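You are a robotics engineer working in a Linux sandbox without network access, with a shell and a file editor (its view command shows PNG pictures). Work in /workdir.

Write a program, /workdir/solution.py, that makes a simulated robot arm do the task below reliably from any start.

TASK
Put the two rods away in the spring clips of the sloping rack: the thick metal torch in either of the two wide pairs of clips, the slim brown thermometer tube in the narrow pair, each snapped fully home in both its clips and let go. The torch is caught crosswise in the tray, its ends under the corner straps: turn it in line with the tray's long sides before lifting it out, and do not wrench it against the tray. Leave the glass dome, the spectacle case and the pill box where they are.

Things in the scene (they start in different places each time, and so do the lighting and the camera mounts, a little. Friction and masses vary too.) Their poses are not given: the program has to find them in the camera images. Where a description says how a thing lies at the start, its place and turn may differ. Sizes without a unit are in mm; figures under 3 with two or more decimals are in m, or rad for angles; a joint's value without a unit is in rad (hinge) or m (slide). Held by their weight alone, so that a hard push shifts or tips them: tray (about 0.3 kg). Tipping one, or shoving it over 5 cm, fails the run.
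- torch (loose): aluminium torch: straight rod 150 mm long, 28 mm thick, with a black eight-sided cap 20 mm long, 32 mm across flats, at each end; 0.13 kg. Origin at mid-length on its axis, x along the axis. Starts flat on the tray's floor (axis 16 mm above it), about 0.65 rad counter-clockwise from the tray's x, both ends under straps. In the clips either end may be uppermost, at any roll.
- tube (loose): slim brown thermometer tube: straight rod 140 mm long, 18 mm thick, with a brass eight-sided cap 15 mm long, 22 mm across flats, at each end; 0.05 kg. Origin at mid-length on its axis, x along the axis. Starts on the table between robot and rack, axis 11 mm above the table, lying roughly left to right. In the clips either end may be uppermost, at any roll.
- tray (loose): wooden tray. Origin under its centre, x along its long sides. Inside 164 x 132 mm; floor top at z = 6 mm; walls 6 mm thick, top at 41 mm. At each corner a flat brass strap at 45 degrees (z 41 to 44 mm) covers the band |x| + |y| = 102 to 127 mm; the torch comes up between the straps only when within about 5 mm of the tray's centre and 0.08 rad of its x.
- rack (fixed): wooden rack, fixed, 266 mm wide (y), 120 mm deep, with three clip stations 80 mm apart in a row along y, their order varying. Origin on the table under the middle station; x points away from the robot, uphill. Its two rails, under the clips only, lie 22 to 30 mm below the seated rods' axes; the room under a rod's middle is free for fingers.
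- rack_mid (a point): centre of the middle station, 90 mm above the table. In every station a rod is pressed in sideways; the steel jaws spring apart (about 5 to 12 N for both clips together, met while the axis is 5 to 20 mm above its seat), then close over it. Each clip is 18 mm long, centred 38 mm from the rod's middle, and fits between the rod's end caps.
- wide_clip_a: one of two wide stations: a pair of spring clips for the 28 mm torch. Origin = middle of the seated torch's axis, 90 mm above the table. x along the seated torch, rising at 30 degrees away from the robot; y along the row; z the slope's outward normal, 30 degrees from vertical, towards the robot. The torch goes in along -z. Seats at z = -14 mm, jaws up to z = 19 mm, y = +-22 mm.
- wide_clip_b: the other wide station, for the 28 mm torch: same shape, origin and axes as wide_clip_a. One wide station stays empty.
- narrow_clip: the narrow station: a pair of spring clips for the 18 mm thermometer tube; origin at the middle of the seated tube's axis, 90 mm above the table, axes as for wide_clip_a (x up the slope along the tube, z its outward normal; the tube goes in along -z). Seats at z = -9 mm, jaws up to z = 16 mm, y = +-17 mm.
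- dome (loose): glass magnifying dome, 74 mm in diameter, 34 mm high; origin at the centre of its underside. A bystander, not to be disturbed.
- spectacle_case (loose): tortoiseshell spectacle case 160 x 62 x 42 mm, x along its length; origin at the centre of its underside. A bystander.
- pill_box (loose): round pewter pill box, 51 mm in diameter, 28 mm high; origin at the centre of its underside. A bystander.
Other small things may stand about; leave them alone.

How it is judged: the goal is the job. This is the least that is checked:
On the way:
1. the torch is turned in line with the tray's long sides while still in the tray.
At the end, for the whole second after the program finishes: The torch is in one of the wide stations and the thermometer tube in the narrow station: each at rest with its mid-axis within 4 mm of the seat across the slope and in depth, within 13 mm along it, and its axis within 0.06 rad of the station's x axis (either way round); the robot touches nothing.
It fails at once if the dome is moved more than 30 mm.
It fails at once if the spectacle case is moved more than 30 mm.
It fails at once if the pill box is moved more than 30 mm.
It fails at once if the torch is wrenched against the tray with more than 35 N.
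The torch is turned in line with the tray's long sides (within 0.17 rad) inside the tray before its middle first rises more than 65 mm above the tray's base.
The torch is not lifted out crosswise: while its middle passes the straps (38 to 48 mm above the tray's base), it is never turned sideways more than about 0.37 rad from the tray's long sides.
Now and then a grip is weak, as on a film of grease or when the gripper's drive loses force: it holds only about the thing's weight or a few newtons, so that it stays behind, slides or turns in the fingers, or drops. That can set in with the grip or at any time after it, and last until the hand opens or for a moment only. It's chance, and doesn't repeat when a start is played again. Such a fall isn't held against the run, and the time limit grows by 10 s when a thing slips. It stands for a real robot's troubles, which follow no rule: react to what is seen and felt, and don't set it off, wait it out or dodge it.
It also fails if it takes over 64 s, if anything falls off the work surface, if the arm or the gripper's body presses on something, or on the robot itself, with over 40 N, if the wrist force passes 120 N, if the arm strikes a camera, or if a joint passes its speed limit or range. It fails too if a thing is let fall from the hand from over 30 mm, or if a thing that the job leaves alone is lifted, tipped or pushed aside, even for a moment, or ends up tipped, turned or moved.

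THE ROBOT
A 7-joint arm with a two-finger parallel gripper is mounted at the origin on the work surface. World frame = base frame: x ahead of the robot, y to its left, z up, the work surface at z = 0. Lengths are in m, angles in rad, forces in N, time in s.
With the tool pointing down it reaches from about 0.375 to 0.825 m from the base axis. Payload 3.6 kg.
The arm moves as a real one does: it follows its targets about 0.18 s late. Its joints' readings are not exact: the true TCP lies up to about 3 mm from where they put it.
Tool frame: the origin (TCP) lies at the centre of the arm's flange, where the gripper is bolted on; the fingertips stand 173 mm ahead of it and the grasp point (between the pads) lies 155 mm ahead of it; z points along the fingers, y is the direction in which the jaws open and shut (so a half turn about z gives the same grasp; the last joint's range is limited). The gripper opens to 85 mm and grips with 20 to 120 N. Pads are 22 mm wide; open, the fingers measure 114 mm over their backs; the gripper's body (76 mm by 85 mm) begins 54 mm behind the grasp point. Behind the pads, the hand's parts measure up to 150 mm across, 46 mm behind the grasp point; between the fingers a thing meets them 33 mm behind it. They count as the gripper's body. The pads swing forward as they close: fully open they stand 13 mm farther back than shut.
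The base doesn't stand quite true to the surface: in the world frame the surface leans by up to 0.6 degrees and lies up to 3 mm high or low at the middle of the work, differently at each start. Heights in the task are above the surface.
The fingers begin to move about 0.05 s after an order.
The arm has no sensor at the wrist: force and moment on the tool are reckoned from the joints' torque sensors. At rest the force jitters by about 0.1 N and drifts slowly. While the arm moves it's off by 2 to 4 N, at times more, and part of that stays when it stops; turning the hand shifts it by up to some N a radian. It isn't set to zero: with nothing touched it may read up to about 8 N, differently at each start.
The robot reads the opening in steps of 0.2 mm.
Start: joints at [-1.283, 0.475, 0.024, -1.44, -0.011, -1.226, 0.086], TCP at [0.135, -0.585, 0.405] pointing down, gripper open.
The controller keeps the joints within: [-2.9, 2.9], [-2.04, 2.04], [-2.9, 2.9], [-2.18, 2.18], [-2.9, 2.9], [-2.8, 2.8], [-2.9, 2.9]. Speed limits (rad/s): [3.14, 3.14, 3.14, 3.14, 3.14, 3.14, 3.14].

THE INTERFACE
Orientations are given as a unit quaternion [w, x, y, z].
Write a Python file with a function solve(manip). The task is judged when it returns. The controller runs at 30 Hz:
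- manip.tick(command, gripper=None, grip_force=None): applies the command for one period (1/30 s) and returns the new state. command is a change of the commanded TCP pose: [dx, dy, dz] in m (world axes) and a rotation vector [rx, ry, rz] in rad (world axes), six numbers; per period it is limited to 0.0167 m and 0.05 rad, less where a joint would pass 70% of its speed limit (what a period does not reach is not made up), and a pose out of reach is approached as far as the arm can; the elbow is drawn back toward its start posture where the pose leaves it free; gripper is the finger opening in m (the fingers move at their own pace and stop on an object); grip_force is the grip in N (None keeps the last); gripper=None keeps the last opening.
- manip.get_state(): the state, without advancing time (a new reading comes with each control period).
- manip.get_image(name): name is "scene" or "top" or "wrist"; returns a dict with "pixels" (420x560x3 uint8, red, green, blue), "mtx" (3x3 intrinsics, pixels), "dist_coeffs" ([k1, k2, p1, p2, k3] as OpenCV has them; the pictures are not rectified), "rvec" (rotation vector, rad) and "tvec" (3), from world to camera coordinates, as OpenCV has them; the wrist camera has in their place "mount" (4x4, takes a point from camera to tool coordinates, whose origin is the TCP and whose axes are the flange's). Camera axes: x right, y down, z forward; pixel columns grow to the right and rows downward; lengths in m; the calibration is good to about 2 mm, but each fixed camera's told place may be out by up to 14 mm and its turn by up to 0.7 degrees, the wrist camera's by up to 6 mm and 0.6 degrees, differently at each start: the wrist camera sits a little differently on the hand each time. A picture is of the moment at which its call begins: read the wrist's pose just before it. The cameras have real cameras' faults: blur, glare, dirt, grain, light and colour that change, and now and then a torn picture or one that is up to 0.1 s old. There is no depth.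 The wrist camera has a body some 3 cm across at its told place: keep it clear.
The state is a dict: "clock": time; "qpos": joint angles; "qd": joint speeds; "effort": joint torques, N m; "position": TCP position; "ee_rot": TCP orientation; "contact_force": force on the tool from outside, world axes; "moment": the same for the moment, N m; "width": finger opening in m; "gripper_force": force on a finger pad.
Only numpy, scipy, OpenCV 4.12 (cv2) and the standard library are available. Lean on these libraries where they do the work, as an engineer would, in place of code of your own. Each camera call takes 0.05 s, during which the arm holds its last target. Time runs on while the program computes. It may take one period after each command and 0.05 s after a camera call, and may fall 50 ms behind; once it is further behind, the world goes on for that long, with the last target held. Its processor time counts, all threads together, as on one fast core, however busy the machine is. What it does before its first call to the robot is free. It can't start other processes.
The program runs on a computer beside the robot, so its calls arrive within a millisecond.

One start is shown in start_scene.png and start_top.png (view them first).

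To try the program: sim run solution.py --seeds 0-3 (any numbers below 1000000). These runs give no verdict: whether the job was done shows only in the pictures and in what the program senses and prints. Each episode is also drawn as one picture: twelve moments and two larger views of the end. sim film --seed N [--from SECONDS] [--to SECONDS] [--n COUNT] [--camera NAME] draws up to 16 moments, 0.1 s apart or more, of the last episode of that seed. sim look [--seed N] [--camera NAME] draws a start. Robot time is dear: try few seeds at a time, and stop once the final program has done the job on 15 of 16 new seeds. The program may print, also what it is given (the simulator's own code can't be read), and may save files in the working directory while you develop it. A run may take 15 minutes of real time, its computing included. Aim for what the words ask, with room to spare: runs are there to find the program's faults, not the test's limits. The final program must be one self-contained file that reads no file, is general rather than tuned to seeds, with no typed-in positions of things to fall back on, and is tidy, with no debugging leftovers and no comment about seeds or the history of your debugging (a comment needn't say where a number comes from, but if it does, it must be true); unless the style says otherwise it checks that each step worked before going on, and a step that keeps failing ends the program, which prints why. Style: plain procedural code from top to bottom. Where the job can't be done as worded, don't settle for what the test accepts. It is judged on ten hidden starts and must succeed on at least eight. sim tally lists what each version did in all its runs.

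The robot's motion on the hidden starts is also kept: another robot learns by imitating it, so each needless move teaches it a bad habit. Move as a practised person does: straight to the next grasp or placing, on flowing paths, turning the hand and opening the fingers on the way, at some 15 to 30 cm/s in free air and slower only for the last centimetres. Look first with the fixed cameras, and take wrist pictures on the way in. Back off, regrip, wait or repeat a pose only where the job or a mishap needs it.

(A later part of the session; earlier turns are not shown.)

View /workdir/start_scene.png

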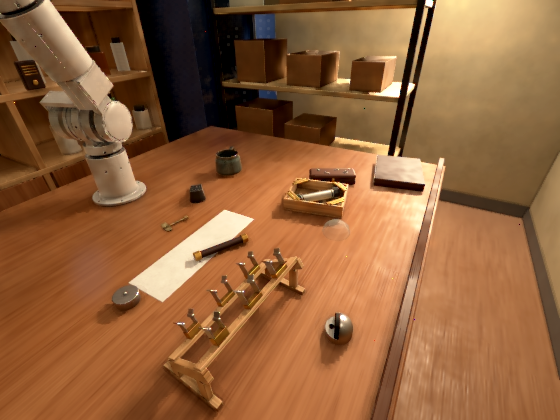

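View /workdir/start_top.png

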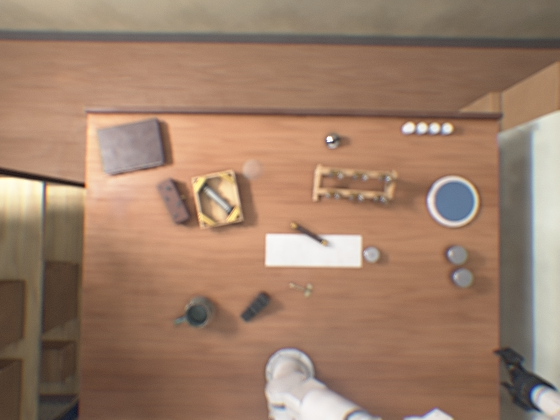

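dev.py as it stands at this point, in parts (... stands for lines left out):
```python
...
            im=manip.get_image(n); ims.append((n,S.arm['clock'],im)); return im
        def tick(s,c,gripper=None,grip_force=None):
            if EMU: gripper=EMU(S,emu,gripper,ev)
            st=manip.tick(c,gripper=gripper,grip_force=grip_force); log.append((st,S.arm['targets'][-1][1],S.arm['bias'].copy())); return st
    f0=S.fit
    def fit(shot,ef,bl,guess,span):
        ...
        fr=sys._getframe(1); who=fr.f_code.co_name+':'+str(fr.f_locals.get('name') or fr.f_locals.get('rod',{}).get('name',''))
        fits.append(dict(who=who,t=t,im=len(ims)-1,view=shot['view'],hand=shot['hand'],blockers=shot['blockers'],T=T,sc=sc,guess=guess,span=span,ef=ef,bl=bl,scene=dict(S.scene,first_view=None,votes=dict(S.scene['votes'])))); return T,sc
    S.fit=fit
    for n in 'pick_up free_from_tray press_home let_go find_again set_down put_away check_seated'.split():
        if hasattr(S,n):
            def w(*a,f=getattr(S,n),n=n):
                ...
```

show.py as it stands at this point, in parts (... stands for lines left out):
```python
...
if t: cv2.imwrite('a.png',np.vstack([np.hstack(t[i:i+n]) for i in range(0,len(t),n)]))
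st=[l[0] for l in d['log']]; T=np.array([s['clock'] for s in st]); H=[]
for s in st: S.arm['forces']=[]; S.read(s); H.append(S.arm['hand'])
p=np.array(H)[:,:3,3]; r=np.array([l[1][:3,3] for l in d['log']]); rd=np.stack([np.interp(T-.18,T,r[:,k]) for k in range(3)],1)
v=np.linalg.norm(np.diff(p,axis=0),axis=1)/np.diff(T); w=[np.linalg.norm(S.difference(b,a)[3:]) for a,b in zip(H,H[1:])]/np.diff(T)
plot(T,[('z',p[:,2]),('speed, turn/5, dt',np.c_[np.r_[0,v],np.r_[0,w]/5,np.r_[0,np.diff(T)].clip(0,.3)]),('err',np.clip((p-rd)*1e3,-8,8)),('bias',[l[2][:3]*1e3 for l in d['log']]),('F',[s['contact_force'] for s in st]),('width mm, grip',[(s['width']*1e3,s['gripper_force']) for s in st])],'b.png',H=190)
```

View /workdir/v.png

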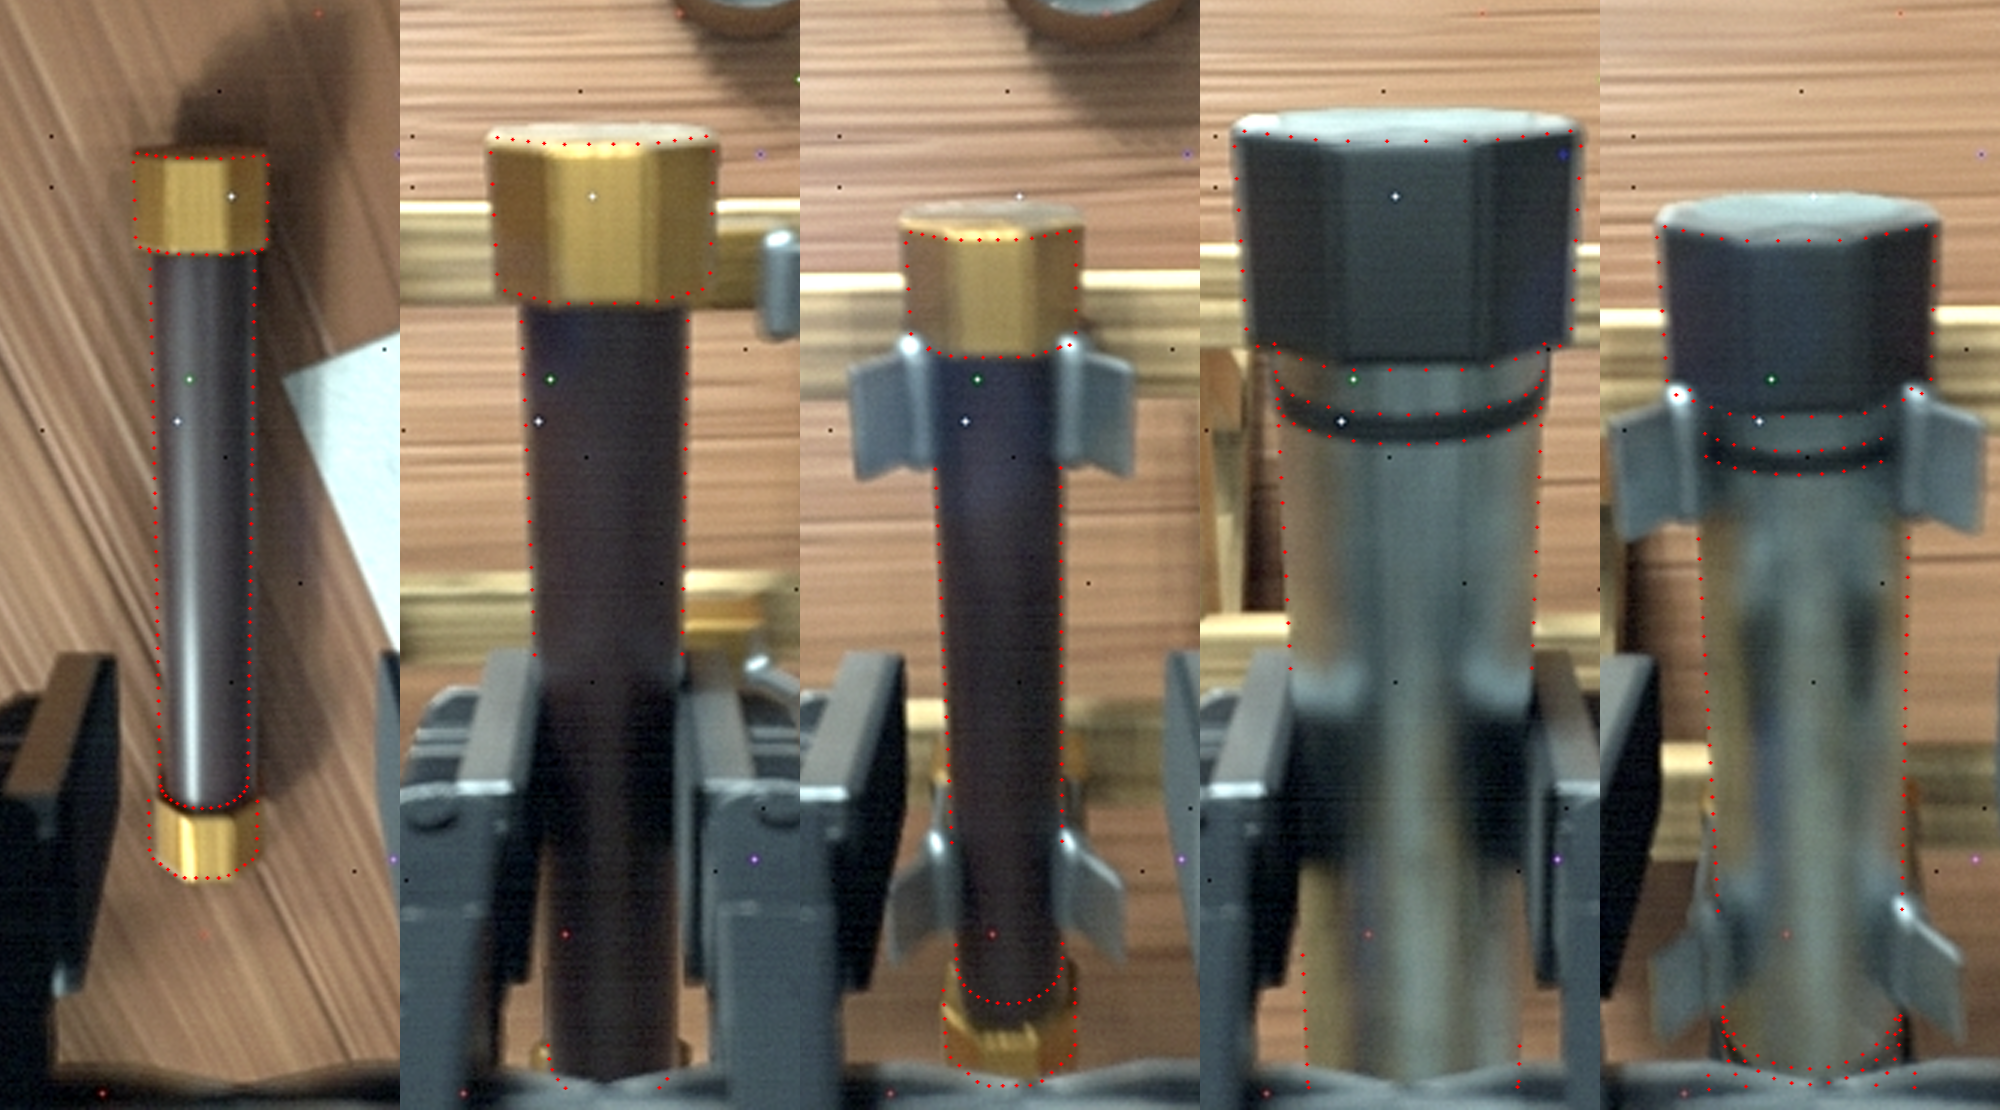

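```bash
cd /workdir; cat > off.py <<'E'
import pickle,glob,numpy as np,cv2,solution as S
np.set_printoptions(suppress=True,linewidth=190,precision=2)
class Fake:
    def __init__(s,d): s.d=d
    def get_state(s): return s.d['state']
    def get_image(s,n): return s.d[n][0]
def load(d):
    S.connect(Fake(d)); S.step=lambda:None; S.scene.setdefault('mount_error',np.eye(4))
starts=[pickle.load(open(f,'rb')) for f in sorted(glob.glob('data/p0_*'),key=lambda f:int(f.split('_')[1]))]
E
cat > o1.py <<'E'
from off import *
import time
out=[]
for i,d in enumerate(starts):
    load(d); S.survey(); t0=time.process_time(); sh=S.snap('scene'); B=S.RACK_BOXES[None]
    T,sc=S.fit(sh,lambda e:S.RACK_EDGES[None],lambda T:S.placed(T,B),S.scene['rack'],(.04,.04,.0045,.006,.006,.08))
    T,sc=S.fit(sh,lambda e:S.RACK_EDGES[None],lambda T:S.placed(T,B),T,(.004,.004,.01,.01,.01,.03))
    S.vote_on_stations(sh,T); t1=time.process_time()-t0
    S.calibrate_wrist()
    print(i,round(sc,2),(T[:3,3]-S.scene['rack'][:3,3])*1e3,np.array(list(S.scene['votes'].values())),S.scene['narrow'],round(t1,2),S.scene['mount_error'][:3,3]*1e3,S.rotvec(S.scene['mount_error'])*1e3)
    uv=S.project(sh,T,S.visible(sh,T,S.RACK_EDGES[S.scene['narrow']],S.placed(T,S.RACK_BOXES[S.scene['narrow']]))[:,:3]); c=uv.mean(0).astype(int)
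    a=cv2.resize(sh['pixels'][:,:,::-1],None,fx=2,fy=2,interpolation=2)
    for u in uv[::3]: cv2.circle(a,tuple(((u*2+.5)*16).astype(int).tolist()),8,(0,0,255),-1,cv2.LINE_AA,4)
    a=np.pad(a,((200,200),(200,200),(0,0))); out.append(a[2*c[1]+50:2*c[1]+350,2*c[0]+30:2*c[0]+370])
cv2.imwrite('v.png',np.vstack([np.hstack(out[i:i+6]) for i in range(0,18,6)]))
E
python3 o1.py
cat > o2.py <<'E'
from off import *
res=pickle.load(open('data/c2.pkl','rb')); Ms=pickle.load(open('data/mounts.pkl','rb'))
for sd in (0,1):
  for k,s,im in pickle.load(open('data/p1_%d.pkl'%sd,'rb'))[1]:
    if k in('tube_lo','tube_hi2','tray_lo','tray_lo2'):
        load({'state':s,'wrist':[dict(im,mount=Ms[sd])]}); sh=S.snap(); rod=S.TUBE if 'tube' in k else S.TORCH
        bl=sh['blockers']+([] if rod is S.TUBE else S.placed(res[sd,k],S.TRAY_BOXES)); G=res[sd,'tube_hi2'] if rod is S.TUBE else res[sd,k]@S.TORCH_IN_TRAY
        T,sc=S.fit(sh,lambda e:S.rod_edges(rod,e),lambda T:bl,G,(.006,.006,.0003,.001,.001,.08))
        E=S.visible(sh,T,S.rod_edges(rod,np.linalg.inv(sh['view']@T)[:3,3]),bl); px,n,J=S.linearise(sh,T,E); o,w=S.match(sh,E,px,n,3)
        ring=np.abs(E[:,3])<.1; O=np.where(ring[:,None],np.sign(E[:,:1])*[1,0,0],E[:,:3]*[0,1,1]); O/=np.linalg.norm(O,axis=1,keepdims=True)
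        mm=o/np.einsum('ni,nij,nj->n',n,J[:,:,:3],O)*1e3; x=np.abs(E[:,0]*1e3)
        g={'body':~ring&(x<55),'cap':~ring&(x>55),**{'ring%d'%v:ring&(abs(x-v)<.1) for v in(47,50,55,70,75)}}
        print(sd,k,round(sc,2),round(T[2,3]*1e3,1),{a:[round(float(np.median(mm[m&(w>.2)&(E[:,0 if 'ring' in a else 1]*s>0)])),2) for s in(1,-1) if (m&(w>.2)&(E[:,0 if 'ring' in a else 1]*s>0)).any()] for a,m in g.items() if m.any()})
E
python3 o2.py
```

View /workdir/v.png

```text
0 0.51 [-14.92   0.2   10.05] [ 0.07 -0.13 -0.13] -1 0.53 [ 2.57  1.13 -2.21] [-0.58 -0.02 -2.05]
1 0.7 [  6.17 -21.34  -5.35] [ 0.24 -0.24 -0.2 ] -1 0.5 [ 2.01 -4.91 -1.28] [-0.18  0.17 -2.34]
2 0.64 [-1.88 10.63 -6.77] [ 0.18 -0.17 -0.16] -1 0.33 [-0.88 -0.64 -2.81] [-0.72  0.06  0.19]
3 0.66 [-20.39   6.86  -6.13] [-0.23 -0.24  0.18] 1 0.4 [ 4.2  -0.34  0.32] [ 0.22  0.13 -1.31]
4 0.65 [-3.66  0.55  6.47] [-0.18 -0.2   0.14] 1 0.49 [-1.65 -0.67  3.82] [-0.31  0.03 -1.88]
5 0.72 [-1.55 -2.72 -1.27] [ 0.18 -0.17 -0.17] -1 0.32 [-4.54  0.48  1.26] [ 0.03  0.27 -0.29]
6 0.55 [-1.44  8.79  5.15] [ 0.13 -0.1  -0.13] -1 0.36 [-0.36  1.17 -5.34] [0.14 0.14 0.73]
7 0.66 [-9.3  10.7   0.85] [-0.2  -0.23  0.17] 1 0.45 [-0.33 -2.62 -1.47] [ 0.03  0.18 -4.94]
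8 0.6 [ 4.98  8.25 -9.03] [-0.2  -0.19  0.16] 1 0.39 [ 1.31 -3.22 -1.59] [0.06 0.25 0.54]
9 0.69 [-29.26   0.71  -1.31] [ 0.16 -0.22 -0.2 ] -1 0.45 [-0.2   1.26 -2.29] [ 0.2   0.34 -6.26]
10 0.65 [0.25 9.37 4.41] [-0.26 -0.23  0.18] 1 0.41 [ 3.09 -4.58  2.26] [-0.36  0.04 -0.84]
11 0.7 [ 4.96 -7.19 -5.17] [-0.21  0.19 -0.19] 0 0.39 [4.33 0.57 1.58] [ 0.61  0.18 -3.06]
12 0.64 [-5.15 -5.64 -8.53] [-0.21  0.21 -0.21] 0 0.34 [-2.51 -1.21 -4.31] [-0.39  0.14 -1.13]
13 0.68 [-17.46  -6.74  -1.35] [-0.17 -0.25  0.21] 1 0.51 [-0.25  2.17 -4.25] [ 0.29  0.25 -0.4 ]
14 0.58 [ 6.71 21.11 -6.23] [ 0.16 -0.14 -0.2 ] -1 0.49 [ 2.52 -1.9  -2.97] [-0.16 -0.02 -0.71]
15 0.7 [-10.11  -3.43   0.45] [ 0.14 -0.24 -0.27] -1 0.52 [ 2.16  0.55 -1.65] [ 0.17  0.24 -2.63]
16 0.64 [-6.92 -7.66 -6.49] [-0.2  -0.19  0.17] 1 0.35 [-1.6  -6.27 -4.28] [-0.21  0.18 -1.78]
17 0.61 [17.53 -5.85  0.99] [-0.15  0.24 -0.2 ] 0 0.36 [-3.72 -2.23 -4.63] [ 0.3   0.13 -3.04]
0 tube_lo 0.42 12.8 {'body': [-2.5, -0.04], 'cap': [-1.36, 1.06], 'ring55': [-0.33, -0.15], 'ring70': [1.07, -0.6]}
0 tube_hi2 0.59 12.9 {'body': [-2.02, -0.27], 'cap': [-0.74, -0.05], 'ring55': [-0.15, -0.0], 'ring70': [0.18, -0.3]}
0 tray_lo 0.51 25.8 {'body': [0.3, 0.9], 'cap': [-0.82, -1.16], 'ring47': [0.42, 0.81], 'ring50': [-0.37, 0.09], 'ring55': [0.4, 0.74], 'ring75': [-0.47]}
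0 tray_lo2 0.47 27.1 {'body': [-0.36, 0.33], 'cap': [-0.08, -0.39], 'ring47': [0.17, 0.48], 'ring50': [-0.67, -0.34], 'ring55': [0.21, 0.26], 'ring75': [0.1, -5.46]}
1 tube_lo 0.51 12.5 {'body': [-1.71, -0.18], 'cap': [-0.43, -0.18], 'ring55': [0.11, 0.59], 'ring70': [-0.03, -1.7]}
1 tube_hi2 0.6 12.5 {'body': [-1.21, -0.15], 'cap': [-0.41, -1.36], 'ring55': [0.07, -0.04], 'ring70': [-0.41, -0.73]}
1 tray_lo 0.75 23.1 {'body': [-0.14, -0.24], 'cap': [-0.87, -0.6], 'ring47': [-0.09, -0.1], 'ring50': [-0.12, -0.08], 'ring55': [-0.26, -0.34], 'ring75': [-0.28, -0.99]}
1 tray_lo2 0.63 23.8 {'body': [-0.14, -0.14], 'cap': [-0.83, -2.05], 'ring47': [-0.18, -0.25], 'ring50': [-0.16, -0.31], 'ring55': [-0.33, -0.5], 'ring75': [-1.31, -1.6]}
```

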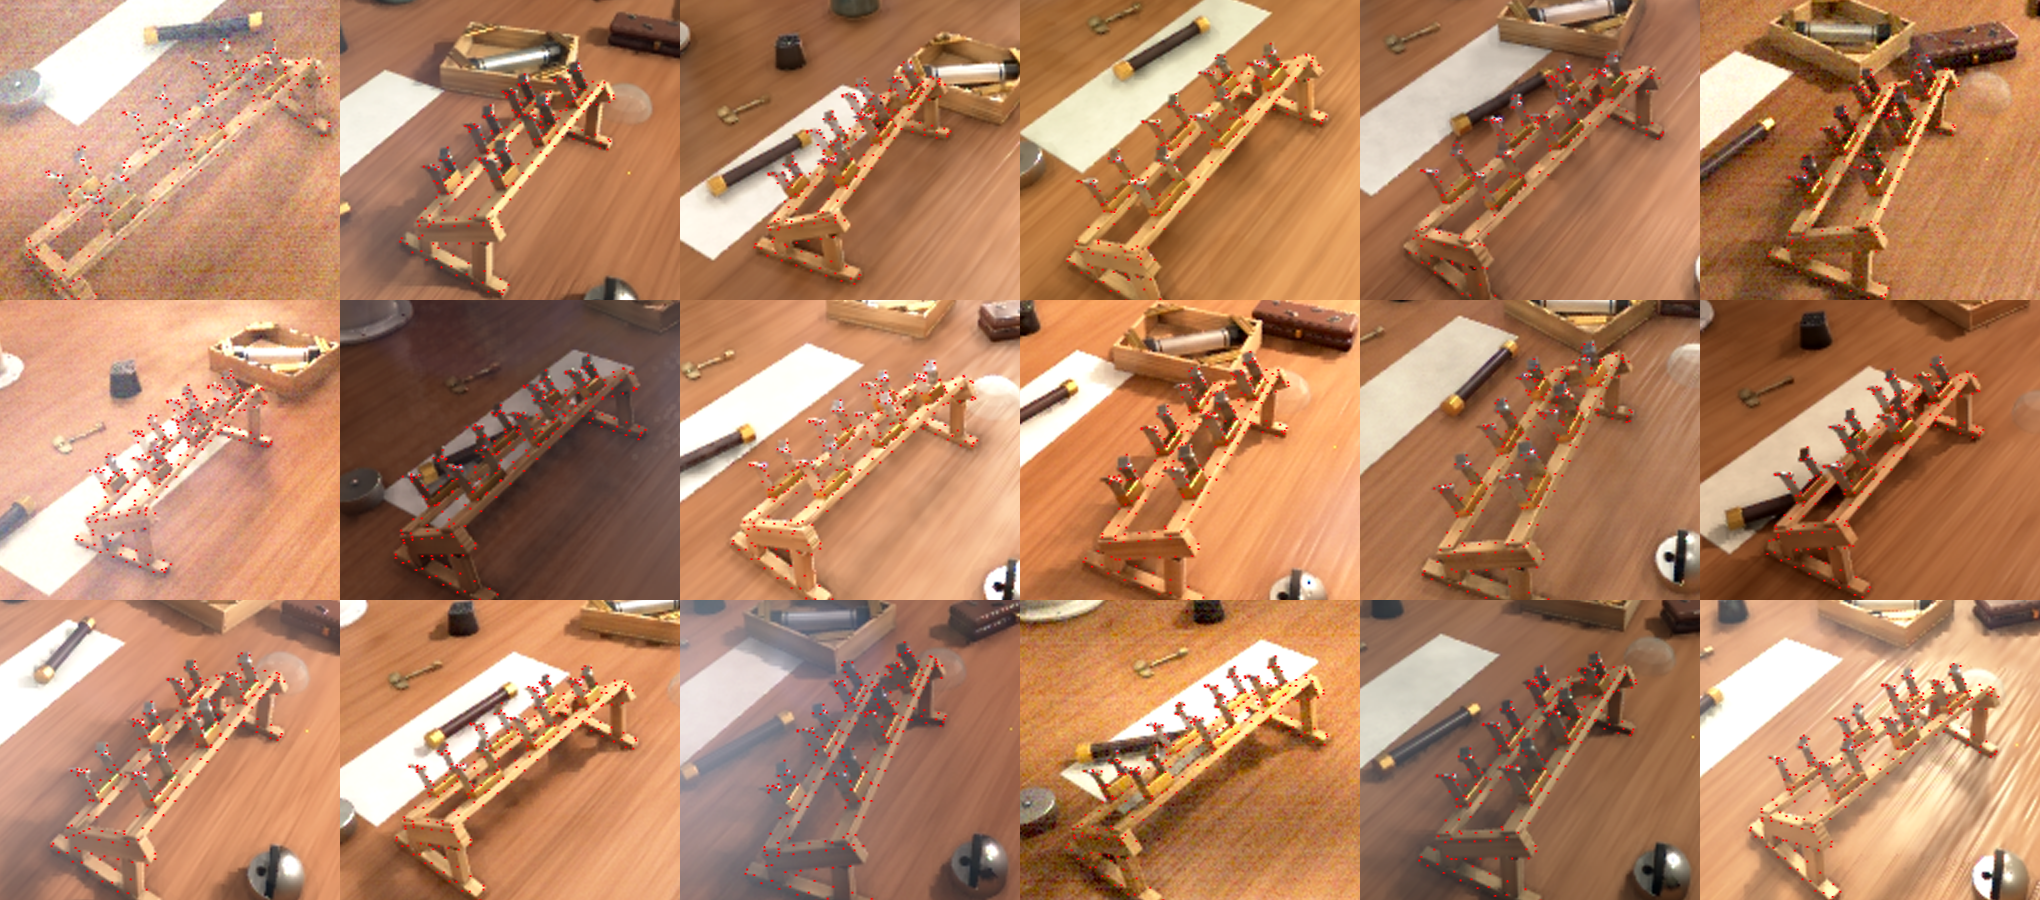

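```bash
cd /workdir; cp solution.py v1_solution.txt; python3 - <<'E'
s=open('solution.py').read()
def rep(a,b):
    global s
    assert s.count(a)==1,(s.count(a),a)
    s=s.replace(a,b)
def between(a,b,new):
    global s
    i=s.index(a); j=s.index(b,i) if b else len(s)
    s=s[:i]+new+s[j:]
rep('''LAG = 0.18                  # the arm follows its targets this much later
''','''DELAY, LAG = 0.12, 0.07     # the arm follows its targets after a dead time, with a first-order lag
''')
rep('''    boxes = [box((-38, 38), (-43, 43), (70, 155)), box((52, 88), (-22, 16), (108, 150))]''','''    boxes = [box((-38, 38), (-43, 43), (54, 155)), box((52, 88), (-22, 16), (108, 150))]''')
rep("ring[k] + (x1, 0, 0), 0.003, outline)","ring[k] + (x1, 0, 0), 0.004, outline)")
rep('''    k = np.repeat(np.flatnonzero(facing[:-1]), 32 // sides)
    facet = ring[k + 1] - ring[k]
    along = (np.arange(len(k)) % (32 // sides) + 0.5) / (32 // sides)
''','''    per_facet = 48 // sides
    k = np.repeat(np.flatnonzero(facing[:-1]), per_facet)
    facet = ring[k + 1] - ring[k]
    along = (np.arange(len(k)) % per_facet + 0.5) / per_facet
''')
rep('''    return np.vstack([prism_edges(-0.055, 0.055, rod["radius"], 32, eye, rod["body_to_outside"], rings),
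                      *caps])''','''    body = prism_edges(-0.055, 0.055, rod["radius"] - rod["sheen"], 48, eye, rod["body_to_outside"], rings)
    return np.vstack([body, *caps])''')
rep('''((8, 42.7, -4.5), (-8, 42.7, -4.5)), ((-11, 42.7, 0), (-11, 42.7, 13)),
                       ((11, 44.1, 25), (11, 44.1, -1)), ((19.5, 27.5, 58.3), (19.5, 22, 65.1))''','''((8, 43, -4.5), (-8, 43, -4.5)), ((-11, 43, 0), (-11, 43, 13)),
                       ((11, 44.4, 25), (11, 44.4, -1)), ((19.5, 27.8, 58.3), (19.5, 22.3, 65.1))''')
rep("# (lightness, yellowness), against the table.","# (lightness, yellowness), against the table. Sheen on its flanks makes a rod look thinner.")
rep("grip=40, bands=[],","grip=40, sheen=0.0004, bands=[],")
rep("cap=0.016, grip=60,","cap=0.016, grip=60, sheen=0,")
rep('''FINGER_EDGES = finger_edges()
''','''FINGER_EDGES = finger_edges()
PALM = box((-38, 38), (-43, 43), (88, 155))
PILL_BOX_RIM = np.array([(0.0255 * np.cos(a), 0.0255 * np.sin(a), 0, -np.sin(a), np.cos(a), 0, 0, 0, 0)
                         for a in np.arange(0, 2 * np.pi, 0.1)])
''')
between("def connect(manip):","def wait(",'''def connect(manip):
    arm.update(manip=manip, forces=[], path=[], slack=np.zeros(6), opening=None, grip=None, held=None)
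    read(manip.get_state())
    arm.update(recent=[arm["hand"]] * 7, sent=[(-np.inf, arm["hand"])])


def step():
    """One control period. A running mean rounds the path's starts, stops and corners. The slack
    that joint friction leaves between the arm and its past commands is added to the new one."""
    arm["recent"] = arm["recent"][1:] + [arm["path"].pop(0) if arm["path"] else arm["recent"][-1]]
    mean = np.mean(arm["recent"], axis=0)
    times, sent = zip(*arm["sent"])
    reached = 1 - np.exp(-(arm["clock"] - DELAY - np.array(times[1:])).clip(0) / LAG)
    due = np.average(sent, axis=0, weights=-np.diff(np.r_[1, reached, 0]))
    arm["slack"] += 0.4 * (difference(due, arm["hand"]).clip(-0.04, 0.04) - arm["slack"])
    target = moved(pose(mean[:3, 3], rotvec(mean)), arm["slack"])
    flange = sent[-1] @ inv(TOOL_TO_HAND)
    command = difference(target @ inv(TOOL_TO_HAND), flange)
    command /= max(1, norm(command[:3]) / 0.0165, norm(command[3:]) / 0.0495)
    arm["sent"] = arm["sent"][-18:] + [(arm["manip"].get_state()["clock"], moved(flange, command) @ TOOL_TO_HAND)]
    read(arm["manip"].tick(command, gripper=arm["opening"], grip_force=arm["grip"]))


''')
between("def arrived():","def reach(",'''def arrived():
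    error = difference(path_end(), arm["hand"])
    return not arm["path"] and norm(error / (0.0025, 0.0025, 0.001, 0.02, 0.02, 0.02)) < 1


def halt():
    arm["path"] = []
    arm["recent"] = [arm["hand"]] * len(arm["recent"])


def follow_gently(limit):
    """Finish the path, but stop if the force changes by more than the limit; tells whether it did."""
    rest = force()
    follow(lambda: arrived() or norm(force() - rest) > limit)
    touched = norm(force() - rest) > limit
    if touched:
        halt()
    return touched


''')
rep('''def go_round(goal, rod, arrive, leave=(0, 0, 0)):''','''def moving_boxes(rod):
    """The hand, and the rod if it is held, in the hand frame."""
    boxes = hand_boxes(max(arm["width"], arm["opening"] or 0))
    return boxes if arm["held"] is None else boxes + placed(arm["held"], rod_boxes(rod))


def go_round(goal, rod, arrive, leave=(0, 0, 0)):''')
rep('''    start, points = path_end(), obstacles(without=rod)
    boxes = hand_boxes(max(arm["width"], arm["opening"] or 0))
    if arm["held"] is not None:
        boxes += [arm["held"] @ B for B in rod_boxes(rod)]
''','''    start, points, boxes = path_end(), obstacles(without=rod), moving_boxes(rod)
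''')
rep('''scene["bystanders"]]
    points +=''','''scene["pill_box"]]
    points +=''')
rep('''2 * rod["radius"] - 0.003 < arm["width"]''','''2 * rod["radius"] - 0.005 < arm["width"]''')
rep('''def placed(T, boxes):
    return list(T @ np.array(boxes))


''','')
rep('''def line(start''','''def placed(T, boxes):
    return list(T @ np.array(boxes))


def line(start''')
rep('''        shot["blockers"] = [hand @ B @ np.diag([1.15, 1.15, 1.1, 1]) for B in hand_boxes(width)[2:]]''','''        shot["blockers"] = placed(hand, [PALM, *(hand_boxes(width)[2:] @ np.diag([1.15, 1.15, 1.1, 1]))])''')
between("def update(shot","def vote_on",'''def refit(shot, name, error):
    """The pose of the rack or the tray, known to within `error`; None if it is not seen."""
    boxes, edges = ((TRAY_BOXES, TRAY_EDGES) if name == "tray" else
                    (RACK_BOXES[scene["narrow"]], RACK_EDGES[scene["narrow"]]))
    others = solids(shot, name)
    T, score = fit(shot, lambda eye: edges, lambda T: others + placed(T, boxes), scene[name],
                   (error, error, 0.0045, 0.006, 0.006, min(4 * error, 0.08)))
    return T if score > SEEN else None


def update(shot, name):
    """Correct the pose of the rack or the tray from a wrist picture; tells whether it was seen."""
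    T = refit(shot, name, scene["error"][name])
    if T is not None:
        scene[name], scene["error"][name] = T, 0.01
    return T is not None


''')
between("def survey():",None,'''def survey():
    """Find the rack, the tray and the tube from above, and the narrow station from the side."""
    for _ in range(3):
        shot = snap("top")
        view = plan_view(shot, 0.011)
        tray, tray_score = spot(plan_view(shot, 0.035), "tray", 0, np.arange(-1.57, 1.57, 0.1))
        rack, rack_score = spot(plan_view(shot, 0.06), "rack", 0.09, np.arange(-0.6, 0.61, 0.06))
        tube, tube_score = spot(view, "tube", 0.011, np.arange(0, np.pi, 0.11), outside(tray, 0.1, 0.085))
        if min(tray_score, rack_score, tube_score) > 0.1:
            break
    else:
        raise Failure("the top camera does not show the rack, the tray and the tube")
    scene.update(rack=rack, tray=tray, tube=tube, torch=tray @ TORCH_IN_TRAY, pill_box=np.zeros((0, 3)),
                 error=dict.fromkeys(("rack", "tray", "tube", "torch"), 0.035), top_shift=None,
                 first_view=view * outside(tube, 0.08, 0.025)[..., None], mount_error=None,
                 narrow=None, votes=dict.fromkeys(STATIONS, 0.0))
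    shot = snap("scene")
    rack = refit(shot, "rack", 0.04)
    if rack is not None:
        vote_on_stations(shot, rack)


# ---------------------------------------------------------------------------- choosing a grasp

def station(rod):
    """Where the rod belongs: the torch takes the wide station nearest the tray."""
    if rod is TUBE:
        return scene["rack"] @ station_frame(scene["narrow"] or 0)
    wide = [scene["rack"] @ station_frame(k) for k in STATIONS if k != scene["narrow"]]
    return min(wide, key=lambda T: norm(T[:3, 3] - scene["tray"][:3, 3]))


def upright(T):
    """A rod's pose rolled about its axis until its y axis is level."""
    return T @ pose(rotvec=(-np.arctan2(T[2, 1], T[2, 2]), 0, 0))


def between_pads(T):
    """A rod's pose in the hand frame, squared up by the pads: it can only slide or pitch."""
    return pose(T[:3, 3] * (1, 0, 1), (0, -np.arcsin(T[2, 0]), 0))


def in_tray(T):
    return (np.abs((inv(scene["tray"]) @ T)[:3, 3]) < (0.05, 0.05, 0.034)).all()


def fits_clips(rod, held, spare=0.0):
    """Whether a rod held like this can be pressed home: the fingers must pass between the
    clips, and the elbow must not have to fold too tightly."""
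    gripped_at = held[2, 3] * np.tan(np.arcsin(held[2, 0])) + inv(held)[0, 3]
    return (abs(gripped_at) < 0.017 - spare / 3 and abs(held[2, 0]) < 0.5 and
            all(reach(station(rod) @ up(h) @ inv(held)) > LEAST_REACH - 0.005 + spare for h in (0, 0.06)))


def grasp_options(rod):
    """Grasps as (opening, hand in the rod's frame), the plainest first. The hand may lean along
    the rod, which spares it part of the rack's slope, and across it, to keep off a neighbour."""
    options = []
    for play, offset, pitch, roll in itertools.product(
            (0.016, 0.009), np.array([0, -6, 6, -12, 12, -24, 24, -36, 36, -43, 43]) * MM,
            (0.1, 0.2, 0.3, 0.4, 0, -0.2, -0.4), (0, -0.1, 0.1, -0.2, 0.2)):
        opening = 2 * rod["radius"] + play
        lean = pose((offset, 0, 0), (roll, 0, 0)) @ pose(rotvec=(0, pitch, 0))
        corner = 0.011 * abs(lean[2, 0]) + (opening / 2 + 0.0075) * abs(lean[2, 1])
        depth = min(0.011, (rod["cap"] - TIP_GAP - corner) / lean[2, 2])
        if depth > 0.002:
            cost = 30 * abs(offset) + abs(pitch - 0.1) + 3 * abs(roll) - 40 * play - 40 * min(depth, 0.006)
            options.append((cost, opening, lean @ up(-tip_height(opening) - depth)))
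    return [option[1:] for option in sorted(options, key=lambda option: option[0])]


GRASPS = {rod["name"]: grasp_options(rod) for rod in (TUBE, TORCH)}


def choose_grasp(rod):
    """Choose which way round and how to take the rod, and set the fingers for it. Only if no
    grasp will do for the clips is one taken that merely gets the rod out into the open."""
    name = rod["name"]
    ends = sorted([scene[name], scene[name] @ HALF_TURN],
                  key=lambda T: abs(heading(T) - heading(path_end())) + abs(heading(T) - heading(scene["rack"])))
    ends = [T for T in ends if abs(heading(T) - np.arctan2(T[1, 3], T[0, 3])) < 2.6 and T[2, 0] > -0.35]
    points = obstacles(without=rod)
    points = points[norm(points[:, :2] - scene[name][:2, 3], axis=1) < 0.14]
    shapes = {opening: hand_boxes(opening) for opening in {opening for opening, _ in GRASPS[name]}}
    for for_clips, margin in ((True, 0.008), (True, 0.003), (False, 0.003)):
        for opening, grasp in GRASPS[name]:
            if for_clips and not fits_clips(rod, between_pads(inv(grasp)), spare=0.013):
                continue
            for T in ends:
                if reach(T @ grasp) > LEAST_REACH and all(
                        clearance([T @ grasp @ up(h)], shapes[opening], points) > margin for h in (0, 0.02, 0.05)):
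                    scene[name] = T
                    arm.update(grasp=grasp, grasp_opening=opening)
                    return True
    return False


# ---------------------------------------------------------------------------- picking a rod up

def close_in(rod, goal, look, first_look, lost=lambda: False):
    """Go on towards goal(height), taking pictures and bending the path by what they show, until
    a close one confirms the one before it. Tells whether that came about."""
    for distance in (first_look, 0.085, 0.07, 0.06, 0.05, 0.05, 0.05):
        follow(lambda: lost() or (distance_to(goal(0)) < distance and
                                  norm(difference(goal(0), arm["hand"])[3:]) < 3 * distance))
        if lost():
            return False
        before = goal(0)
        if look():
            arm["path"] = []
            if distance < 0.1 and norm(difference(goal(0), before) * (1, 1, 1, 0.1, 0.1, 0.1)) < 0.004:
                return True
            go_round(goal(0.04), rod, 0.4 * distance * (goal(1) - goal(0))[:3, 3] / 2)
    return False


def correct_top_view(shift):
    """The first thing seen from close by shows how far out the top camera's places are."""
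    scene["top_shift"] = np.r_[shift, 0, 0, 0, 0]
    for name in scene["error"]:
        scene[name], scene["error"][name] = moved(scene[name], scene["top_shift"]), 0.02


def look_for_neighbours(shot, rod):
    """Locate the rack, and the pill box, if they stand close enough to a rod to be in the way."""
    lying = scene[rod["name"]]
    if (np.abs((inv(scene["rack"]) @ lying)[:2, 3]) < (0.135, 0.19)).all():
        update(shot, "rack")
    others = solids(shot, None)
    T, score = fit(shot, lambda eye: PILL_BOX_RIM, lambda T: others, pose((*lying[:2, 3], 0.028)),
                   (0.075, 0.075, 0.0045, 0.001, 0.001, 0.001))
    if score > 0.6:
        scene["pill_box"] = np.vstack([apply(T @ up(h), PILL_BOX_RIM[:, :3]) for h in (0, -0.01, -0.02)])


def look_at_rod(rod):
    """Refit a lying rod and what is round it; tells whether it was seen."""
    shot, name = snap(), rod["name"]
    error = scene["error"][name]
    first = error > 0.01
    if in_tray(scene[name]):
        lying = inv(scene["tray"]) @ scene[name]
        if not update(shot, "tray"):
            return False
        scene[name], error = scene["tray"] @ lying, 0.008
    T, score = fit_rod(shot, rod, scene[name], (error, error, 0.005, 0.001, 0.006, 0.11 if first else 0.04))
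    if score < SEEN:
        return False
    if scene["top_shift"] is None:
        correct_top_view(T[:2, 3] - scene[name][:2, 3])
    scene[name], scene["error"][name] = upright(T), 0.01
    if first and not in_tray(T):
        look_for_neighbours(shot, rod)
        if not choose_grasp(rod):
            raise Failure(f"the {name} lies where the hand cannot get at it")
        arm["opening"] = arm["grasp_opening"]
    return True


def pick_up(rod):
    """Go to the rod, looking on the way in, and grip it; tells whether it is in the hand."""
    def goal(height):
        return scene[name] @ arm["grasp"] @ up(height)

    name = rod["name"]
    if not choose_grasp(rod):
        raise Failure(f"the {name} lies where the hand cannot get at it")
    go_round(goal(0.1), rod, 0.05 * goal(0)[:3, 2], min(0.03, distance_to(goal(0.1)) / 4) * path_end()[:3, 2])
    if scene["mount_error"] is None:
        calibrate_wrist()
    arm["opening"] = arm["grasp_opening"]
    if not close_in(rod, goal, lambda: look_at_rod(rod), 0.16):
        print(f"the {name} is not where it was thought to be")
        return False
    go_straight(goal(0.028), 0.12)
    go_straight(goal(0), 0.12, CREEP)
    if follow_gently(12):
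        if distance_to(goal(0)) > 0.005:
            print(f"the hand met something on its way to the {name}")
            return False
        go_straight(path_end() @ up(0.0015), CREEP)
    set_fingers(0, rod["grip"])
    if not holding(rod):
        print(f"the fingers missed the {name}")
        return False
    arm["held"] = between_pads(inv(arm["hand"]) @ scene[name])
    return True


def look_in_hand(shot, rod):
    """See whether the rod has slid or turned between the pads; tells whether it was seen."""
    fits = []
    for span in ((0.005, 0.001, 0.0045, 0.001, 0.04, 0.01), (0.02, 0.001, 0.025, 0.001, 0.35, 0.01)):
        fits.append(fit_rod(shot, rod, shot["hand"] @ arm["held"], span))
        if fits[0][1] > SURE:
            break
    T, score = fits[-1] if fits[-1][1] > fits[0][1] + 0.05 else fits[0]
    held = between_pads(inv(shot["hand"]) @ T)
    if score > SEEN and (np.abs(difference(held, arm["held"])) > (0.002, 1, 0.004, 1, 0.06, 1)).any():
        arm["held"] = held
    scene[rod["name"]] = shot["hand"] @ arm["held"]
    return score > SEEN


def turn_in_tray(rod):
    """Turn the torch in line with the tray, just clear of its floor, and make sure of that by
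    eye. Tells whether it is in the hand, ready to come up between the straps."""
    height = (inv(scene["tray"]) @ path_end() @ arm["held"])[2, 3] + 0.0015
    for _ in range(4):
        lying = inv(scene["tray"]) @ path_end() @ arm["held"]
        aligned = pose((0, 0, height), (0, 0, np.pi * round(heading(lying) / np.pi)))
        go_straight(scene["tray"] @ aligned @ inv(arm["held"]), CREEP)
        if follow_gently(15) or not holding(rod):
            print("the torch jammed or slipped in the tray")
            return False
        shot = snap()
        if look_in_hand(shot, rod) and update(shot, "tray"):
            lying = inv(scene["tray"]) @ scene[rod["name"]]
            if abs(lying[0, 3]) < 0.0025 and abs(lying[1, 3]) < 0.0035 and abs(lying[1, 0]) < 0.04:
                return True
    print("the torch would not come in line with the tray")
    return False


def lift(rod):
    """Start lifting the rod, having turned it in the tray or drawn it out from under the rack."""
    if in_tray(scene[rod["name"]]):
        if not turn_in_tray(rod):
            return False
        go_straight(up(0.045) @ path_end(), 0.14)
        return True
    start, points, boxes = path_end(), obstacles(without=rod), moving_boxes(rod)
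    rise = scene[rod["name"]][:3, 2]
    wanted = min(0.008, clearance([start], boxes, points) - 0.001)
    for length, angle in [(0, 0), *itertools.product((0.015, 0.03, 0.045, 0.06), (0, 0.5, -0.5, 1, -1, 1.4, -1.4))]:
        away = -length * (scene["rack"] @ pose(rotvec=(0, 0, angle)))[:3, 0] + 0.006 * rise
        way = [pose(shift) @ start for shift in (away / 2, away, *(away + h * rise for h in (0.02, 0.04, 0.06)))]
        if reach(way[1]) > LEAST_REACH - 0.005 and clearance(way, boxes, points) >= wanted:
            break
    else:
        raise Failure(f"the {rod['name']} cannot be drawn clear of the rack")
    go_straight(way[1], 0.12)
    go_straight(way[3] if length else way[2], 0.2)
    return True


# ---------------------------------------------------------------------------- putting a rod away

def look_at_rack(rod):
    """Refit the rod in the hand and the rack; tells whether both were seen."""
    shot = snap()
    if not (look_in_hand(shot, rod) and update(shot, "rack")):
        return False
    if rod is TUBE:
        vote_on_stations(shot, scene["rack"])
    return True


def press_home(rod):
    """Carry the rod to its station, looking on the way in, and press it into the clips. It goes
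    in a little downhill, the way it will slide until its cap rests against the upper clip."""
    def goal(height):
        return station(rod) @ pose((-0.002, 0, height)) @ inv(arm["held"])

    def lost():
        return not (holding(rod) and fits_clips(rod, arm["held"]))

    if lost():
        return False
    known = scene["error"]["rack"] <= 0.01 and rod is TORCH
    go_round(goal(0.045 if known else 0.08), rod, (0.07 if known else 0.04) * station(rod)[:3, 2], (0, 0, 0.05))
    if not close_in(rod, goal, lambda: look_at_rack(rod), 0.09 if known else 0.14, lost) or lost():
        print(f"the {rod['name']} slipped on the way, or it or the rack could not be seen")
        return False
    go_straight(goal(0.032), 0.1)
    for _ in range(3):
        rest = force()

        def push():
            return (force() - rest) @ station(rod)[:3, 2]

        go_straight(goal(-0.004), 0.06, 0.02)
        follow(lambda: not holding(rod) or arrived() or norm(force() - rest) > 30 or
               (push() > 9 and distance_to(goal(-0.004)) < 0.008))
        halt()
        if not holding(rod):
            break
        seen = look_in_hand(snap(), rod)
        if seen and is_home(rod, scene[rod["name"]]):
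            return True
        print(f"the {rod['name']} did not go home: gripping it afresh")
        set_fingers(2 * rod["radius"] + 0.008)
        set_fingers(0, rod["grip"])
        if not (holding(rod) and look_in_hand(snap(), rod) and fits_clips(rod, arm["held"])):
            break
        go_straight(goal(max(0.02, (inv(station(rod)) @ scene[rod["name"]])[2, 3] + 0.002)), 0.06)
    return False


def is_home(rod, T):
    """A rod either snaps home or stays on top of the jaws, so the limits lie between the two."""
    lying = inv(station(rod)) @ T
    return (np.abs(lying[:3, 3]) < (0.013, 0.005, 0.006)).all() and norm(lying[1:3, 0]) < 0.09


def let_go(rod):
    """Open the fingers a little and start backing away along them."""
    if arm["held"] is not None:
        scene[rod["name"]] = upright(arm["hand"] @ arm["held"])
    arm.update(held=None, path=[])
    set_fingers(arm["grasp_opening"])
    go_straight(path_end() @ up(0.075), 0.22)


def stays_home(rod):
    """Check, while backing away, that the rod has stayed in its clips."""
    follow(lambda: distance_to(path_end()) < 0.04)
    for _ in range(3):
        T, score = fit_rod(snap(), rod, station(rod) @ pose((-0.005, 0, 0.008)),
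                           (0.01, 0.003, 0.02, 0.001, 0.14, 0.02))
        if score > SEEN and is_home(rod, T):
            scene[rod["name"]] = T
            return True
        follow(arrived)
    print(f"the {rod['name']} is not home")
    return False


# ---------------------------------------------------------------------------- after a mishap

def set_down(rod):
    """Lay a badly held rod on a bare place in front of the rack, where it can be taken afresh."""
    rod_now = arm["hand"] @ arm["held"]
    if in_tray(rod_now) or norm(rod_now[:3, 3] - station(rod)[:3, 3]) < 0.03:
        return
    points, boxes, places = obstacles(without=rod), moving_boxes(rod), []
    clutter = np.abs(scene["first_view"]).max(axis=2)
    for x, y in itertools.product((-0.125, -0.15, -0.175), np.arange(-0.24, 0.25, 0.04)):
        place = pose(apply(scene["rack"], np.array([x, y, rod["cap"] - 0.09])), (0, 0, heading(rod_now)))
        hand = place @ inv(arm["held"])
        if reach(hand) > LEAST_REACH and clearance([hand, up(0.04) @ hand], boxes, points) > 0.012:
            bare = ~outside(moved(place, -scene["top_shift"]), 0.09, 0.04)
            places.append((clutter[bare].mean() + 0.3 * distance_to(hand), hand))
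    if not places:
        raise Failure(f"there is no room to lay the {rod['name']} down")
    hand = min(places, key=lambda place: place[0])[1]
    if arm["hand"][2, 3] > 0.08:
        arm["path"] = []
    go_round(up(0.05) @ hand, rod, (0, 0, 0.03))
    follow(lambda: distance_to(path_end()) < 0.03)
    go_straight(up(-0.004) @ hand, 0.1, 0.025)
    follow_gently(10)


def seek(rod, guesses):
    """Look for the rod near each guess, lying level or tilted; tells whether it was found."""
    shot, fits = snap(), []
    for guess in guesses:
        T, score = fit_rod(shot, rod, guess, (0.015, 0.015, 0.01, 0.001, 0.14, 0.14))
        fits.append(fit_rod(shot, rod, upright(T), (0.005, 0.003, 0.005, 0.001, 0.07, 0.035)))
        if fits[-1][1] > SURE + 0.1:
            break
    T, score = max(fits, key=lambda f: f[1])
    if score < SURE - 0.05:
        return False
    if T[2, 3] < rod["cap"] + 0.008 or in_tray(T):
        T = pose(T[:3, 3], (0, 0, heading(T)))
    scene[rod["name"]], scene["error"][rod["name"]] = upright(T), 0.012
    return True


def resting_poses(rod, T):
    """Ways in which a rod seen from above at T, or let go there, may have come to rest."""
    level = pose((*T[:2, 3], 0), (0, 0, heading(T)))
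    poses = [up(rod["cap"]) @ level]
    if (np.abs((inv(scene["tray"]) @ level)[:2, 3]) < (0.15, 0.14)).all():
        poses += [level @ pose((0, 0, rod["cap"] + z), (0, pitch, 0))
                  for z, pitch in ((0.006, 0), (0.044, 0), (0.025, 0.28), (0.025, -0.28))]
    on_rack = inv(scene["rack"]) @ level
    if (np.abs(on_rack[:2, 3]) < (0.1, 0.19)).all():
        rails = 0.065 + rod["radius"] + 0.577 * on_rack[0, 3]
        slope = -np.arctan(0.577 * on_rack[0, 0])
        poses += [level @ pose((0, 0, rails + z), (0, slope * share, 0))
                  for z, share in ((0.03, 1), (0.01, 1), (0.05, 1), (-0.01, 1.5), (0, 0))]
    return poses


def look_down_on(rod, T):
    """Bring the open hand over a place, high enough to see a rod round about it."""
    turn = heading(T) + np.pi * round((heading(path_end()) - heading(T)) / np.pi)
    if abs(turn - np.arctan2(T[1, 3], T[0, 3])) > 2.4:
        turn -= np.sign(turn) * np.pi
    height = max(pose_[2, 3] for pose_ in resting_poses(rod, T)) + 0.11
    go_round(pose((*T[:2, 3], height), (0, 0, turn)), rod, (0, 0, 0.01))
    arm["opening"] = 0.06
    follow(arrived)


def find_again(rod):
    """Find a rod that got away: first just below the hand, else with the top camera."""
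    name = rod["name"]
    look_down_on(rod, scene[name])
    if seek(rod, resting_poses(rod, scene[name])):
        return
    bearing = np.arctan2(scene[name][1, 3], scene[name][0, 3]) - 0.8
    go_round(pose((0.5 * np.cos(bearing), 0.5 * np.sin(bearing), 0.25), (0, 0, bearing)), rod, (0, 0, 0))
    follow(arrived)
    shot = snap("top")
    view = plan_view(shot, 0.011) - scene["first_view"]
    other = scene["torch" if rod is TUBE else "tube"]
    allowed = outside(moved(other, -scene["top_shift"]), 0.06, 0.025)
    allowed &= norm(PLAN[..., :2] - scene[name][:2, 3], axis=2) < 0.28
    for _ in range(3):
        T, _ = spot(view, name, 0.011, np.arange(0, np.pi, 0.11), allowed)
        allowed &= outside(T, 0.05, 0.03)
        T = moved(T, scene["top_shift"])
        look_down_on(rod, T)
        if seek(rod, resting_poses(rod, T)):
            return
    raise Failure(f"the {name} cannot be found")


# ---------------------------------------------------------------------------- the job

def put_away(rod):
    for attempt in range(ATTEMPTS):
        if attempt:
            find_again(rod)
            if is_home(rod, scene[rod["name"]]):
                return
        pressed = pick_up(rod) and lift(rod) and press_home(rod)
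        if not pressed and arm["held"] is not None and holding(rod):
            set_down(rod)
        let_go(rod)
        if pressed and stays_home(rod):
            return
    raise Failure(f"the {rod['name']} is still not in its clips after {ATTEMPTS} tries")


def solve(manip):
    connect(manip)
    try:
        survey()
        for rod in (TUBE, TORCH):
            put_away(rod)
            print(f"the {rod['name']} is home")
        follow(arrived)
    except Failure as why:
        print("Stopped:", why)
''')
rep('''SEEN = 0.36                 # least share of a model's edges that a fit must find''','''SEEN, SURE = 0.36, 0.5      # shares of a model's edges that a fit must find''')
rep('''    fits = []
    for _ in range(6):
        shot = snap()''','''    scene["mount_error"], fits = np.eye(4), []
    for _ in range(6):
        shot = snap()''')
open('solution.py','w').write(s)
E
sed -i "s/S.arm\['targets'\]\[-1\]\[1\],S.arm\['bias'\].copy()/np.mean(S.arm['recent'],0),S.arm['slack'].copy()/; s/pick_up free_from_tray press_home let_go find_again set_down put_away check_seated/pick_up lift press_home let_go find_again set_down stays_home choose_grasp seek/" dev.py
sed -i "s/np.interp(T-.18/np.interp(T-.157/" show.py
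cat > o3.py <<'E'
from off import *
import time,sys
rng=np.random.default_rng(0); load(starts[0]); S.survey(); res={}
for i in range(150):
    rack=S.pose((rng.uniform(.49,.64),rng.uniform(-.25,-.02),.09),(0,0,rng.uniform(-.2,.2))); rel=rng.uniform(-.12,-.06)
    tube=rack@S.pose((rel,rng.uniform(-.1,.1),-.079),(0,0,1.57+rng.uniform(-.75,.55)))
    if tube[0,3]<.375: continue
    S.scene.update(rack=rack,tube=tube,narrow=int(rng.integers(-1,2)),tray=S.pose((.45,.33,0)),torch=S.pose((.45,.33,.02)),top_shift=np.zeros(6)); load(starts[0]); S.scene['first_view']*=0
    if S.clearance([tube],S.rod_boxes(S.TUBE),S.obstacles(S.TUBE))<.004: continue
    t0=time.process_time(); ok=S.choose_grasp(S.TUBE); t1=time.process_time()-t0; r='none'
    if ok:
        g=S.arm['grasp']; S.arm['held']=S.between_pads(np.linalg.inv(g)); r='final' if S.fits_clips(S.TUBE,S.arm['held']) else 'drag'
        H=S.scene['tube']@g; S.arm.update(hand=H,recent=[H]*7,path=[],width=.018,opening=0)
        try:
            S.lift(S.TUBE)
            if r=='drag': S.set_down(S.TUBE)
        except S.Failure as e: r+=' '+str(e)[9:22]
    res.setdefault(int(-rel*100),[]).append((r,t1))
from collections import Counter
for k in sorted(res): print(k,Counter(r for r,_ in res[k]),np.round(np.percentile([t for _,t in res[k]],[50,100]),2))
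E
OMP_NUM_THREADS=1 python3 o3.py
```

```text
6 Counter({'none': 7, 'drag': 4, 'final': 2, 'drag cannot be dra': 1}) [0.72 0.93]
7 Counter({'final': 10, 'none': 6, 'drag': 4}) [0.39 0.91]
8 Counter({'final': 16, 'drag': 2, 'none': 2}) [0.26 0.55]
9 Counter({'final': 25, 'drag': 1}) [0.06 0.21]
10 Counter({'final': 27}) [0.01 0.12]
11 Counter({'final': 26}) [0.01 0.02]
```

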